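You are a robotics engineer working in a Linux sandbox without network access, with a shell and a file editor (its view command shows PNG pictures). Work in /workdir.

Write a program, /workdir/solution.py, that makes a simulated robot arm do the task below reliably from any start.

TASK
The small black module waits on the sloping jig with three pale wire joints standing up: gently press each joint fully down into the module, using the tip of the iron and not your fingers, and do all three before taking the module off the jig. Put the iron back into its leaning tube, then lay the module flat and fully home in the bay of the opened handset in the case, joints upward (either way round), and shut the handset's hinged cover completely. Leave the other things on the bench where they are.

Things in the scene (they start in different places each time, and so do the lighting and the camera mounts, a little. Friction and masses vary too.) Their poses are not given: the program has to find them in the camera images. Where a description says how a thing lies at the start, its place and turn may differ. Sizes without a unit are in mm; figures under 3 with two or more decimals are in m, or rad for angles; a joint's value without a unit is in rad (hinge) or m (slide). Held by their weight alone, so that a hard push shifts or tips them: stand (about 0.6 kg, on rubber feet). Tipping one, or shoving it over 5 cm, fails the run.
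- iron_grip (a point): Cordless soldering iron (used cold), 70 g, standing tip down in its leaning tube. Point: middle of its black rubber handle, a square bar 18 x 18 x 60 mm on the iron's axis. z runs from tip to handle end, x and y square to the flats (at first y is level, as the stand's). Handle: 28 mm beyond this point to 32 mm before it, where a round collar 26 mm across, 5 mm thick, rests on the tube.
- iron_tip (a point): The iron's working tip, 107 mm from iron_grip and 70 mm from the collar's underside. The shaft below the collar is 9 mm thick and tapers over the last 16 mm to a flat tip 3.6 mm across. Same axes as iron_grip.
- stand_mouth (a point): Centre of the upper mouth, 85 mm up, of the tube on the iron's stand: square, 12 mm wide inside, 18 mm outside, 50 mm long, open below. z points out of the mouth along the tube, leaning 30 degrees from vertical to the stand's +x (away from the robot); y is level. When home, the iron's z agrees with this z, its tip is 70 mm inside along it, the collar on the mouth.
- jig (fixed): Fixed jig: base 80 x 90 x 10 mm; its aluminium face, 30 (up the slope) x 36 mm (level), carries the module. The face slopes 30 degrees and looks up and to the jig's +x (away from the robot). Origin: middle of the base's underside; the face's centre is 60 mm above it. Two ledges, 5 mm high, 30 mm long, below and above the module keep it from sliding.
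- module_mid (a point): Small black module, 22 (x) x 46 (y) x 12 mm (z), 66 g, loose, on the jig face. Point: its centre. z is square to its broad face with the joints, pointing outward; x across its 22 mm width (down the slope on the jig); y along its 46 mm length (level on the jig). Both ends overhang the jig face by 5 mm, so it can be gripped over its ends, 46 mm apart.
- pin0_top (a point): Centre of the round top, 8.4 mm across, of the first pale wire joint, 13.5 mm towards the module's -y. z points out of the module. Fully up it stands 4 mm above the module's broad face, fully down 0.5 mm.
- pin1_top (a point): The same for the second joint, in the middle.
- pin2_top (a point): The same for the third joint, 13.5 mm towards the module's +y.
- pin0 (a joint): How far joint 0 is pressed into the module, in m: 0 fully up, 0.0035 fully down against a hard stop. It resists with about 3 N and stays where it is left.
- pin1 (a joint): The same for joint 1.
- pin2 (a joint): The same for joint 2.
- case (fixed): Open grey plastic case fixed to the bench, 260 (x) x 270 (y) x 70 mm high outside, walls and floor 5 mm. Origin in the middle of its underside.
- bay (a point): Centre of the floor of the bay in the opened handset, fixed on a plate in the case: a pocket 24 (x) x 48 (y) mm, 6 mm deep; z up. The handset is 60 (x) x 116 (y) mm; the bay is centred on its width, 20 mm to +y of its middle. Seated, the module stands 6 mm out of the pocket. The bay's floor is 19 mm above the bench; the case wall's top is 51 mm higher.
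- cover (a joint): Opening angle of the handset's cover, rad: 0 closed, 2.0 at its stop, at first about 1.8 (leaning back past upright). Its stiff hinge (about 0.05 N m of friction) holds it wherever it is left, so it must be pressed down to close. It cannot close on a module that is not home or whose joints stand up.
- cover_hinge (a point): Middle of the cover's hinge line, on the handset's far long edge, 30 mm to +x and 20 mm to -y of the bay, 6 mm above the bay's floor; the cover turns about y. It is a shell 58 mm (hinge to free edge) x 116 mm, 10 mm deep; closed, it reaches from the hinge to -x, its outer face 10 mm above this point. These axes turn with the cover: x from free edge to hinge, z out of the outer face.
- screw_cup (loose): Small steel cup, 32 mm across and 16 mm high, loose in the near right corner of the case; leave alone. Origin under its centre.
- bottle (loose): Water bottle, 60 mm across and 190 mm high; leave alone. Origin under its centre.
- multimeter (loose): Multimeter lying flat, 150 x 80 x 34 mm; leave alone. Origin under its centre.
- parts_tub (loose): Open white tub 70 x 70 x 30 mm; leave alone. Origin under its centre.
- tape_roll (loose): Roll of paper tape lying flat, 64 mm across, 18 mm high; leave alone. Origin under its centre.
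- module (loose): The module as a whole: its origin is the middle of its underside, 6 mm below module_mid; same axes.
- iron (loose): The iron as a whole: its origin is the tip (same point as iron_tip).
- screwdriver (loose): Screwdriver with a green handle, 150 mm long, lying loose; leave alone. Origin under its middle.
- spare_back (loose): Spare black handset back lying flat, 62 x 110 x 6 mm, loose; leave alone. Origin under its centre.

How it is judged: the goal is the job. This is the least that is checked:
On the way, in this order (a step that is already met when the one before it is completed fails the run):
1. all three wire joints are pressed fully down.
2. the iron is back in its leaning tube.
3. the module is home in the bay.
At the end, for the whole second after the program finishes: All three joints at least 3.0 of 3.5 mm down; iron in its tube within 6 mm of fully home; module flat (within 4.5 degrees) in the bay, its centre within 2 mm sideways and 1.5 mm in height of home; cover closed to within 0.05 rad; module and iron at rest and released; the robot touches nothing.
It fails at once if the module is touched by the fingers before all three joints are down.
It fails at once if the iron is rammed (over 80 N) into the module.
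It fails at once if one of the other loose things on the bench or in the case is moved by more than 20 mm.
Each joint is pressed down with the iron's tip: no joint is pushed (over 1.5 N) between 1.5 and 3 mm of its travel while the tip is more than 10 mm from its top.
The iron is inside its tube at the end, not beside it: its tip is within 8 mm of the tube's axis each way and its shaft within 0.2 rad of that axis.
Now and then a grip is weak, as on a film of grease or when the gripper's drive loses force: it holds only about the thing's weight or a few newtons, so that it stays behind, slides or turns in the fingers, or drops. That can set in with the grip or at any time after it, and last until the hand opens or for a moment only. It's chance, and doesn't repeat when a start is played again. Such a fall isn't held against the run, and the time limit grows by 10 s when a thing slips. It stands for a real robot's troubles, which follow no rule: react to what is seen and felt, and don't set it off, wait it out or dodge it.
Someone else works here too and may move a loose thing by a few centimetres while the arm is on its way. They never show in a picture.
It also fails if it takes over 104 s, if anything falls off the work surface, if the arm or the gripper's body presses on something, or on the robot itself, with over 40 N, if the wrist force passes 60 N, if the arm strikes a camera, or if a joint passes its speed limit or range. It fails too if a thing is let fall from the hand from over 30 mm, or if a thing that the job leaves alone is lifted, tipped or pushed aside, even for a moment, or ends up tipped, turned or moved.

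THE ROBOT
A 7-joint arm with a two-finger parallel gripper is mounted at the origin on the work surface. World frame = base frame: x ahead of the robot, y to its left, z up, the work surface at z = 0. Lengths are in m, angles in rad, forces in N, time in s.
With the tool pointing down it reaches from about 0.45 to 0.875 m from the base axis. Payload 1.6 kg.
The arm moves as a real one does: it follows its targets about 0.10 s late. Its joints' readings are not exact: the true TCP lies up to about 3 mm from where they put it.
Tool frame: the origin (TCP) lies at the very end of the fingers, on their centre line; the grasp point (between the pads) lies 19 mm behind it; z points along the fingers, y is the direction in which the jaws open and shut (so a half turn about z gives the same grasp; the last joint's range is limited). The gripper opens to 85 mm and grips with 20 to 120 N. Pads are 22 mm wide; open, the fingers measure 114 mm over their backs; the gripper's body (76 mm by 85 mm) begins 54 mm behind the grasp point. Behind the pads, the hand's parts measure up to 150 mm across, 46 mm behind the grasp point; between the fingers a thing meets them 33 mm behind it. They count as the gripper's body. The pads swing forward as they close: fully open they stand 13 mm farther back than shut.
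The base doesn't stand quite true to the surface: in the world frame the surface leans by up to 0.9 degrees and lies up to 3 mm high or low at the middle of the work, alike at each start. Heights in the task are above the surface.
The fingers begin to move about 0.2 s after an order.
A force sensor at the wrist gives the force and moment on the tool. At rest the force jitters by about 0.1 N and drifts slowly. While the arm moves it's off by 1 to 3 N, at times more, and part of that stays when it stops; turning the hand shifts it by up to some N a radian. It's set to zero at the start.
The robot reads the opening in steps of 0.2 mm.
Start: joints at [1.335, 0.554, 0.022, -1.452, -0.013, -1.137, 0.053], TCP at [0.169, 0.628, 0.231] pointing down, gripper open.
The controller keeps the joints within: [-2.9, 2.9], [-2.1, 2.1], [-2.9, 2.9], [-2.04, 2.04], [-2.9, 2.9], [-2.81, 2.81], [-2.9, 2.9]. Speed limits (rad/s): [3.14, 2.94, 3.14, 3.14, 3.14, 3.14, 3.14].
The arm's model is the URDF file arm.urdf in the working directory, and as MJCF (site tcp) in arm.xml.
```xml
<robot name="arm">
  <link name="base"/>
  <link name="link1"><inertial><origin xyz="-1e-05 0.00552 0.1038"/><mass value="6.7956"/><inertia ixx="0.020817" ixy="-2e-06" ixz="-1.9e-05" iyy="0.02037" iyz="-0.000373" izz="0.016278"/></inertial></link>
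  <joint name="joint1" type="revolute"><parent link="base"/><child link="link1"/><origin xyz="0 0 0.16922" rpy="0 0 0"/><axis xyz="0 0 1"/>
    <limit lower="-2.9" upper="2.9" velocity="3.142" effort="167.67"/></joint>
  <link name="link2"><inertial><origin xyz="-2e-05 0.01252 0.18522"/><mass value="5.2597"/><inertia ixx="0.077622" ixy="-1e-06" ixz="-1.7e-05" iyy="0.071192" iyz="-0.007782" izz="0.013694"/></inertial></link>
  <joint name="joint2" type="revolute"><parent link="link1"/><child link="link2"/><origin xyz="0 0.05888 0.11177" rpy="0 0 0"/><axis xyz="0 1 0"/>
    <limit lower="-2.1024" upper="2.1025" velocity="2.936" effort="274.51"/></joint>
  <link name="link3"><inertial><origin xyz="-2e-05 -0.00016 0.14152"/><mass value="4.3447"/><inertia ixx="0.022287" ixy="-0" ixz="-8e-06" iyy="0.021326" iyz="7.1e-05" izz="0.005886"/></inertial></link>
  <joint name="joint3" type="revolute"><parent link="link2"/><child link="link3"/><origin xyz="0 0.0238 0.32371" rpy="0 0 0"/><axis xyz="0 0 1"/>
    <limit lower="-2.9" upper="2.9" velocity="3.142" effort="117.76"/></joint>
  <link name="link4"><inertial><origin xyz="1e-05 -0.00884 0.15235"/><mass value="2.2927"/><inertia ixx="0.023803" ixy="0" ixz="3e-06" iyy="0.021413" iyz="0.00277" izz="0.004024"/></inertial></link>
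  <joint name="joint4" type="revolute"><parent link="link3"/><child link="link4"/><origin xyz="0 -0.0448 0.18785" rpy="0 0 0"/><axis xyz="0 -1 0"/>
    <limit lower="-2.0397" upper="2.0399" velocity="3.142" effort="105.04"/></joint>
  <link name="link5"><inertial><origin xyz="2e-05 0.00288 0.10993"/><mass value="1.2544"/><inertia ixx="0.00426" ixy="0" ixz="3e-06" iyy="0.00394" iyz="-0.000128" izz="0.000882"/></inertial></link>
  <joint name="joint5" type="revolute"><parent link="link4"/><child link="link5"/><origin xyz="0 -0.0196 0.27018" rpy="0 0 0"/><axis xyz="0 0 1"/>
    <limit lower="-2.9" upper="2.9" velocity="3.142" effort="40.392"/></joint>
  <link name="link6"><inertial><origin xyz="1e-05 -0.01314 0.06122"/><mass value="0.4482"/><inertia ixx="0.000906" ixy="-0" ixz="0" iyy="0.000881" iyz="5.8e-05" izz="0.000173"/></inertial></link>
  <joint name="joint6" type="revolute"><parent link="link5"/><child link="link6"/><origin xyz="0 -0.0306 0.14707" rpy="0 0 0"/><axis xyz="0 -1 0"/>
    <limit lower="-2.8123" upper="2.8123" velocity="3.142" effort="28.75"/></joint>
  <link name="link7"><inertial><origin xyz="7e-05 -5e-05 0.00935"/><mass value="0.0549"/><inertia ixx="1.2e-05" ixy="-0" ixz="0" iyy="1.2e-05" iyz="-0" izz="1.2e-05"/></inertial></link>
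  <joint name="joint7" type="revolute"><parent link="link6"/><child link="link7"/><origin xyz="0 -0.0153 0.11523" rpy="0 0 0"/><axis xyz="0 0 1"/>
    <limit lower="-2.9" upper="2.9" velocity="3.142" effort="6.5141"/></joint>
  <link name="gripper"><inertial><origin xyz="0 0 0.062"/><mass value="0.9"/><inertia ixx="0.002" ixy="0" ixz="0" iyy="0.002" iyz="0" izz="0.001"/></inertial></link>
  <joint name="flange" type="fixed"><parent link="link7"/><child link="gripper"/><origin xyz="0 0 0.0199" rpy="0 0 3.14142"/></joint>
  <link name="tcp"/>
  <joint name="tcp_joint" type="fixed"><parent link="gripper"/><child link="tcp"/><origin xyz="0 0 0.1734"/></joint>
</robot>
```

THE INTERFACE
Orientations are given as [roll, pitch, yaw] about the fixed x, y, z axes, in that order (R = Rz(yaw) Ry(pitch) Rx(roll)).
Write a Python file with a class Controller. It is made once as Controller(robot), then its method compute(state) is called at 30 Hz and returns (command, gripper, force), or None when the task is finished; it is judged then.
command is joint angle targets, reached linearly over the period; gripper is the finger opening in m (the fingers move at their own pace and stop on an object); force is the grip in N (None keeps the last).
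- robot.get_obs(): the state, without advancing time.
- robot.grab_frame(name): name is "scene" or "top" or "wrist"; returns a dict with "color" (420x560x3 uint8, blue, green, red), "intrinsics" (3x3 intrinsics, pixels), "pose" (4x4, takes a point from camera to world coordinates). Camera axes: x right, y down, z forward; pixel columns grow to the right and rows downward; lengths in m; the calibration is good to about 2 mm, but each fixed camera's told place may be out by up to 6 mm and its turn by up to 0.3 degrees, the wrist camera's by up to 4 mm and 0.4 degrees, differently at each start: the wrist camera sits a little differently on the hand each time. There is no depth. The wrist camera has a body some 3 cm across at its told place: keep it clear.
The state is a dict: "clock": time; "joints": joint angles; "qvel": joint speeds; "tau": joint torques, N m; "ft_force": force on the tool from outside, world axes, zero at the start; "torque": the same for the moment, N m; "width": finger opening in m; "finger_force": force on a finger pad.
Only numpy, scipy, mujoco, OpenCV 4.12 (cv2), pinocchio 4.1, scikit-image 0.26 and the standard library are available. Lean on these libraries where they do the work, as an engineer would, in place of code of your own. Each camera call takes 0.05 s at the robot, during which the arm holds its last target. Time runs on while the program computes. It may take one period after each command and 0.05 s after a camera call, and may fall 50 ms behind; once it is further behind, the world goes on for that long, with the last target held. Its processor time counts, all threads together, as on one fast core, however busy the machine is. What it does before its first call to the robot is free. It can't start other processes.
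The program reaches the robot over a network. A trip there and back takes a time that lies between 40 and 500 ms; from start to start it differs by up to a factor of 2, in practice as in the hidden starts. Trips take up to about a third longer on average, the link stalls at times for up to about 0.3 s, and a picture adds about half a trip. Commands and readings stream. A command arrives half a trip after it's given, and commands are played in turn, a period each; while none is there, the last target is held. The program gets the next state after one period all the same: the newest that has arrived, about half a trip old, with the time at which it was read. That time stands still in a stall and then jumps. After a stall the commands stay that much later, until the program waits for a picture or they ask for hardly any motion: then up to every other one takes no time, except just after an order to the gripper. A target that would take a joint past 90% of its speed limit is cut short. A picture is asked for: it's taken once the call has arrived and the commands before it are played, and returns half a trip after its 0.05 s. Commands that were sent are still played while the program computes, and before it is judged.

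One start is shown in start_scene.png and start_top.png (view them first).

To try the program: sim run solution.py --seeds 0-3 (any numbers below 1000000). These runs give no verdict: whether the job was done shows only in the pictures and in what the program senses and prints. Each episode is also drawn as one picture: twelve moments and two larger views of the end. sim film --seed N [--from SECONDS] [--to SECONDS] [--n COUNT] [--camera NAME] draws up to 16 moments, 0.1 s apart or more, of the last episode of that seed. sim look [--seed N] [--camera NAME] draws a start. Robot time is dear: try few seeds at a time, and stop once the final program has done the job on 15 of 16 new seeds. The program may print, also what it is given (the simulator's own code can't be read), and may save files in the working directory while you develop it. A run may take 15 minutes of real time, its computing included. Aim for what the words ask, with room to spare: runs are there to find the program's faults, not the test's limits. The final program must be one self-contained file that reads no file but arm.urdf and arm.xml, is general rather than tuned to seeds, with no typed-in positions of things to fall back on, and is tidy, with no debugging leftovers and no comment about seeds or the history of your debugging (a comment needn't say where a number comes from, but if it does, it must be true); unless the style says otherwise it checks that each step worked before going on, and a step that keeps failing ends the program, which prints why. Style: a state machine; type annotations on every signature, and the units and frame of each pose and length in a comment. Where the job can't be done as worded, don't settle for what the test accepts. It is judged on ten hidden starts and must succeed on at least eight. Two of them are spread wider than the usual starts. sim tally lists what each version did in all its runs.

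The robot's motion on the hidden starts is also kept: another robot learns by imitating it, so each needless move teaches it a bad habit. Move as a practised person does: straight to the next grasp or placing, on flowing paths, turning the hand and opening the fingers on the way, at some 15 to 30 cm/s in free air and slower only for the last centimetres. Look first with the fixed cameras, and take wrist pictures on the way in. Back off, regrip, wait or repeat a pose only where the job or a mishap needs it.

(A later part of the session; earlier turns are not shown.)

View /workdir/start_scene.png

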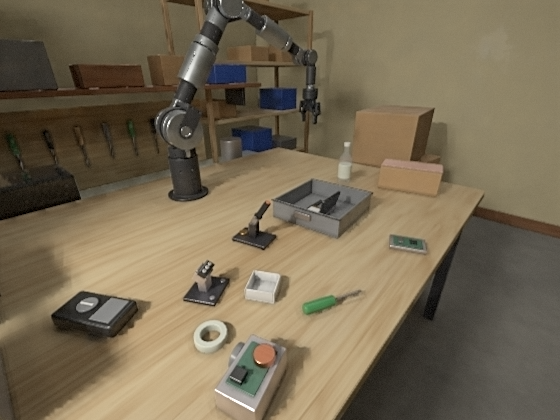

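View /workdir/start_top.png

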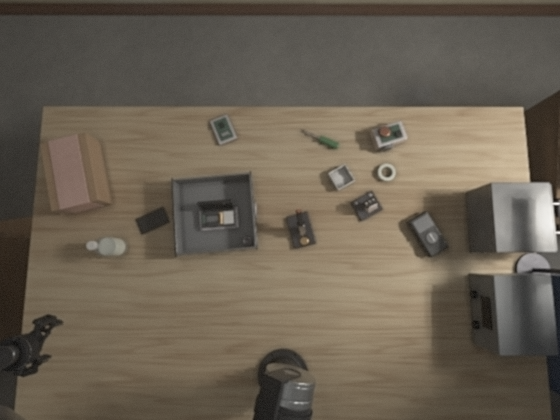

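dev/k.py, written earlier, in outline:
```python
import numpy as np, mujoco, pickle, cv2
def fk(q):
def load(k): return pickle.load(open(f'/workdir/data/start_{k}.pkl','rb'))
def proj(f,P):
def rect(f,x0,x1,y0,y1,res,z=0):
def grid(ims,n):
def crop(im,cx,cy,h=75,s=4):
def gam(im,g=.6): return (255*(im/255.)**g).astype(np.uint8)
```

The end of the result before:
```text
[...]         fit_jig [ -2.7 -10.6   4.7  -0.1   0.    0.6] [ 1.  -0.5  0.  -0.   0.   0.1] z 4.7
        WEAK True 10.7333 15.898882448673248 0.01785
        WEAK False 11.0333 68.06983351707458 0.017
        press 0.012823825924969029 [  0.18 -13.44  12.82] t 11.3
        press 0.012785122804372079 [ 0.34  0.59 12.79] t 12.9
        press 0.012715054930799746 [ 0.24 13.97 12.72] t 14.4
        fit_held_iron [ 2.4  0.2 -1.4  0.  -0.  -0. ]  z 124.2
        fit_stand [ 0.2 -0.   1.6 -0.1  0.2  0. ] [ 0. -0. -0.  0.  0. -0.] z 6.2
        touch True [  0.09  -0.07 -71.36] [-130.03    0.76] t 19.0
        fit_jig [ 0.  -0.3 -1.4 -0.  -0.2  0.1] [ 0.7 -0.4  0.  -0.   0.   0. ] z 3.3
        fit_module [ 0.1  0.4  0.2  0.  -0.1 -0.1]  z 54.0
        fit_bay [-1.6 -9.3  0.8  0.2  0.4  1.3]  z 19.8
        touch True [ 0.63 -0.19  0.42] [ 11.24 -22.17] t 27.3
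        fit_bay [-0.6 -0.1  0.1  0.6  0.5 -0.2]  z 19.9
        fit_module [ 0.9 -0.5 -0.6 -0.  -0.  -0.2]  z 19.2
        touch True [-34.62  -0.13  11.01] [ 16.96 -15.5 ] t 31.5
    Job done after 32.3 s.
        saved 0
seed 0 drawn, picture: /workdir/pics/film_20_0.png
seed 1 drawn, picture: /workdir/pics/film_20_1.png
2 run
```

View /workdir/pics/film_20_1.png

```bash
cd /workdir/dev; export OMP_NUM_THREADS=1 OPENBLAS_NUM_THREADS=1; cat > show.py <<'E'
from k import *
from lib import *
import sys
def pr(T): return None if T is None else np.r_[T[:3,3]*1e3,Rotation.from_matrix(T[:3,:3]).as_euler('xyz',degrees=True)].round(1)
def rl(k): return pickle.load(open(f'../data/run_{k}.pkl','rb'))
def mk(v): return View(v[0].astype('f'),v[1],v[2])
def tile(c,txt=''):
    n,v,a,b,kw,r=c;v=mk(v);o=[];cc,h,s=(250,215),75,3
    if n=='fit_stand':
        x=r or (a,a@IRON_HOME);o=[placed(x[0],plate(59.5,39.6,(3,11),v.eye(x[0]))),placed(x[1],CAP_OUTLINE) if kw['loaded'] else placed(x[0]@MOUTH,rectangle((-6,6),(-6,6),0,DARK))];cc=(250,190)
    if n=='fit_jig':
        x=r or (a,a@FACE);o=[placed(x[0],plate(39.6,44.6,(1,10),v.eye(x[0]))),placed(x[1],pin_outline(b[1]))];cc=(250,175)
    if n=='fit_held_iron': x=a if r is None else r;o=[placed(x,iron_outline(v.eye(x)))];cc=(235,275)
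    if n=='fit_module': x=a if r is None else r;o=[placed(x,pin_outline(PIN_DOWN)),placed(x,rectangle((-11,11),(-23,23),12,DARK))];cc=tuple(v.project(x[:3,3]).astype(int))
    if n=='fit_bay': x=a if r is None else r;o=[placed(x,rectangle((-12,12),(-24,24),6,DARK))];cc=(260,250)
    return over(v,o,cc,h,s,txt+n+(' NONE' if r is None else ''))
def trace_(k,pat,step=2):
    log=rl(k)[0];prev=None
    for i,(w,st,c) in enumerate(log):
        if pat in w:
            if prev is None: T0=fk(c[0]);f0=st['ft_force'];prev=1
            if i%step==0: print(w[-12:],'%.2f'%st['clock'],((np.linalg.inv(T0)@fk(c[0]))[:3,3]*1e3).round(1),((np.linalg.inv(T0)@fk(st['joints']))[:3,3]*1e3).round(1),((st['ft_force']-f0)@T0[:3,:3]).round(1),round(st['width']*1e3,1),round(st['finger_force']))
if __name__=='__main__':
    cv2.imwrite('../pics/a.png',grid([tile(c,k+' ') for k in sys.argv[1:] for c in rl(k)[2] if c[0] not in('fit_mount',)],5))
E
python show.py 0 1; python -c "
from show import *
trace_(0,'press_joints/press')"
```

View /workdir/pics/a.png

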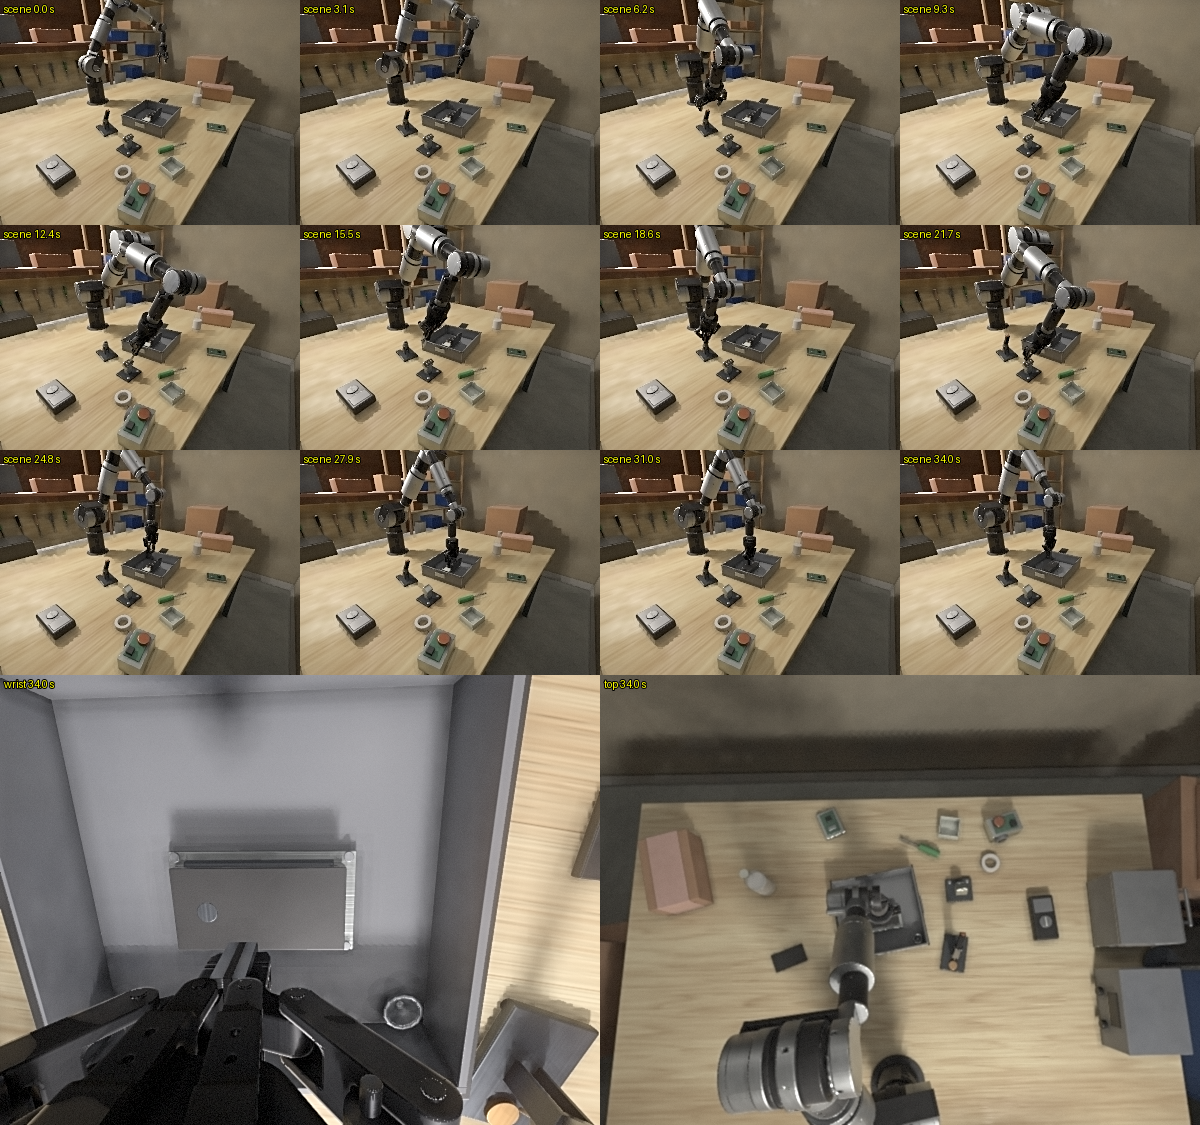

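```text
ress/step_to 10.43 [0.  0.  0.3] [-0.2  0.2 -0.8] [-0.4 -0.1 -0.3] 17.0 68
ress/step_to 10.50 [-0.   0.   0.9] [0.1 0.1 0.1] [ 0.  -0.4 -0.2] 17.0 68
ress/step_to 10.57 [-0.   0.   1.5] [0.2 0.1 0.4] [-0.1 -0.3 -0.2] 17.0 68
ress/step_to 10.63 [-0.   0.   2.1] [0.3 0.1 0.9] [ 0.1 -0.2 -0.1] 17.0 68
ress/step_to 10.70 [-0.   0.   2.7] [0.4 0.  1.6] [-0.3 -0.2 -0.4] 17.2 51
ress/step_to 10.77 [-0.   0.   3.3] [ 0.3 -0.   2. ] [-0.2 -0.2 -0.2] 17.9 7
ress/step_to 10.83 [-0.   0.   3.9] [ 0.2 -0.1  2.3] [-0.2 -0.3 -1. ] 17.9 5
ress/step_to 10.90 [-0.   0.   4.5] [ 0.2 -0.1  2.6] [-0.2 -0.2 -1.3] 17.9 4
ress/step_to 10.97 [-0.   0.   5.1] [ 0.1 -0.1  3. ] [-0.3 -0.2 -1.3] 17.9 4
ress/step_to 11.03 [-0.   0.1  5.7] [ 0.1 -0.1  3.4] [-0.4 -0.1 -3.5] 17.0 68
ress/step_to 11.10 [-0.   0.1  6.3] [ 0.1 -0.1  3.8] [-0.5  0.  -3.4] 17.0 68
ress/step_to 11.17 [-0.   0.1  6.9] [ 0.1 -0.2  4.3] [-0.3  0.2 -3.4] 17.0 68
ress/step_to 11.23 [-0.   0.1  7.5] [ 0.1 -0.2  5. ] [-0.6  0.2 -3.5] 17.0 68
ress/step_to 11.30 [-0.   0.1  7.8] [ 0.1 -0.1  5.7] [-0.5 -0.2 -5.4] 17.0 68
ress/step_to 12.10 [ -0.2 -13.5   1.6] [ -0.2 -13.2   0.4] [ 0.3 -0.7 -0. ] 16.8 68
ress/step_to 12.17 [ -0.2 -13.5   2.2] [ -0.3 -13.5   0.7] [-0.2 -0.3 -0.1] 16.8 68
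ress/step_to 12.23 [ -0.2 -13.5   2.8] [ -0.2 -13.6   0.9] [-0.3 -0.3 -0.3] 16.8 68
ress/step_to 12.30 [ -0.2 -13.5   3.4] [ -0.1 -13.6   1.5] [-0.2 -0.2 -0.4] 16.8 68
ress/step_to 12.37 [ -0.2 -13.5   4. ] [ -0.  -13.7   2.2] [-0.2  0.  -0.1] 16.8 68
ress/step_to 12.43 [ -0.2 -13.5   4.6] [  0.  -13.8   2.8] [-0.3  0.1 -0.6] 16.8 68
ress/step_to 12.50 [ -0.2 -13.5   5.2] [  0.  -13.8   3. ] [-0.6 -0.3 -3.3] 16.8 68
ress/step_to 12.57 [ -0.2 -13.4   5.8] [ -0.  -13.8   3.2] [-0.6 -0.1 -3.6] 16.8 68
ress/step_to 12.63 [ -0.2 -13.4   6.4] [ -0.  -13.9   3.7] [-0.8  0.1 -3.6] 16.8 68
ress/step_to 12.70 [ -0.2 -13.4   7. ] [ -0.  -13.9   4.4] [-1.   0.5 -3.8] 16.8 68
ress/step_to 12.77 [ -0.2 -13.4   7.3] [  0.  -14.    5.2] [-0.9  0.5 -3.5] 16.8 68
ress/step_to 12.83 [ -0.2 -13.4   7.4] [  0.1 -14.1   5.9] [-0.5  0.  -4.4] 16.8 68
ress/step_to 13.63 [ -0.3 -27.    1.8] [ -0.3 -27.    0.7] [-0.1 -0.2  0. ] 16.8 68
ress/step_to 13.70 [ -0.3 -27.    2.4] [ -0.4 -27.2   0.9] [-0.2 -0.1  0.1] 16.8 68
ress/step_to 13.77 [ -0.3 -27.    3. ] [ -0.3 -27.2   1.1] [-0.  -0.2 -0.3] 16.8 68
ress/step_to 13.83 [ -0.3 -27.    3.6] [ -0.2 -27.2   1.7] [ 0.2 -0.  -0.1] 16.8 68
ress/step_to 13.90 [ -0.3 -27.    4.2] [ -0.2 -27.3   2.3] [-0.1 -0.2 -0.1] 16.8 68
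ress/step_to 13.96 [ -0.3 -27.    4.8] [ -0.2 -27.3   2.7] [-0.4 -0.3 -3. ] 16.8 68
ress/step_to 14.03 [ -0.3 -26.9   5.4] [ -0.2 -27.3   2.9] [-0.4 -0.2 -3.2] 16.8 68
ress/step_to 14.09 [ -0.3 -26.9   6. ] [ -0.2 -27.3   3.3] [-0.6  0.1 -3.4] 16.8 68
ress/step_to 14.17 [ -0.3 -26.9   6.6] [ -0.2 -27.4   4. ] [-0.5  0.5 -3.8] 16.8 68
ress/step_to 14.23 [ -0.3 -26.9   6.9] [ -0.2 -27.3   4.7] [-0.6  0.4 -3.6] 16.8 68
ress/step_to 14.30 [ -0.3 -26.9   7. ] [ -0.2 -27.4   5.4] [-0.5  0.6 -3.4] 16.8 68
ress/step_to 14.37 [ -0.3 -26.9   7. ] [ -0.2 -27.5   6.1] [-0.6  0.2 -4.7] 16.8 68
```

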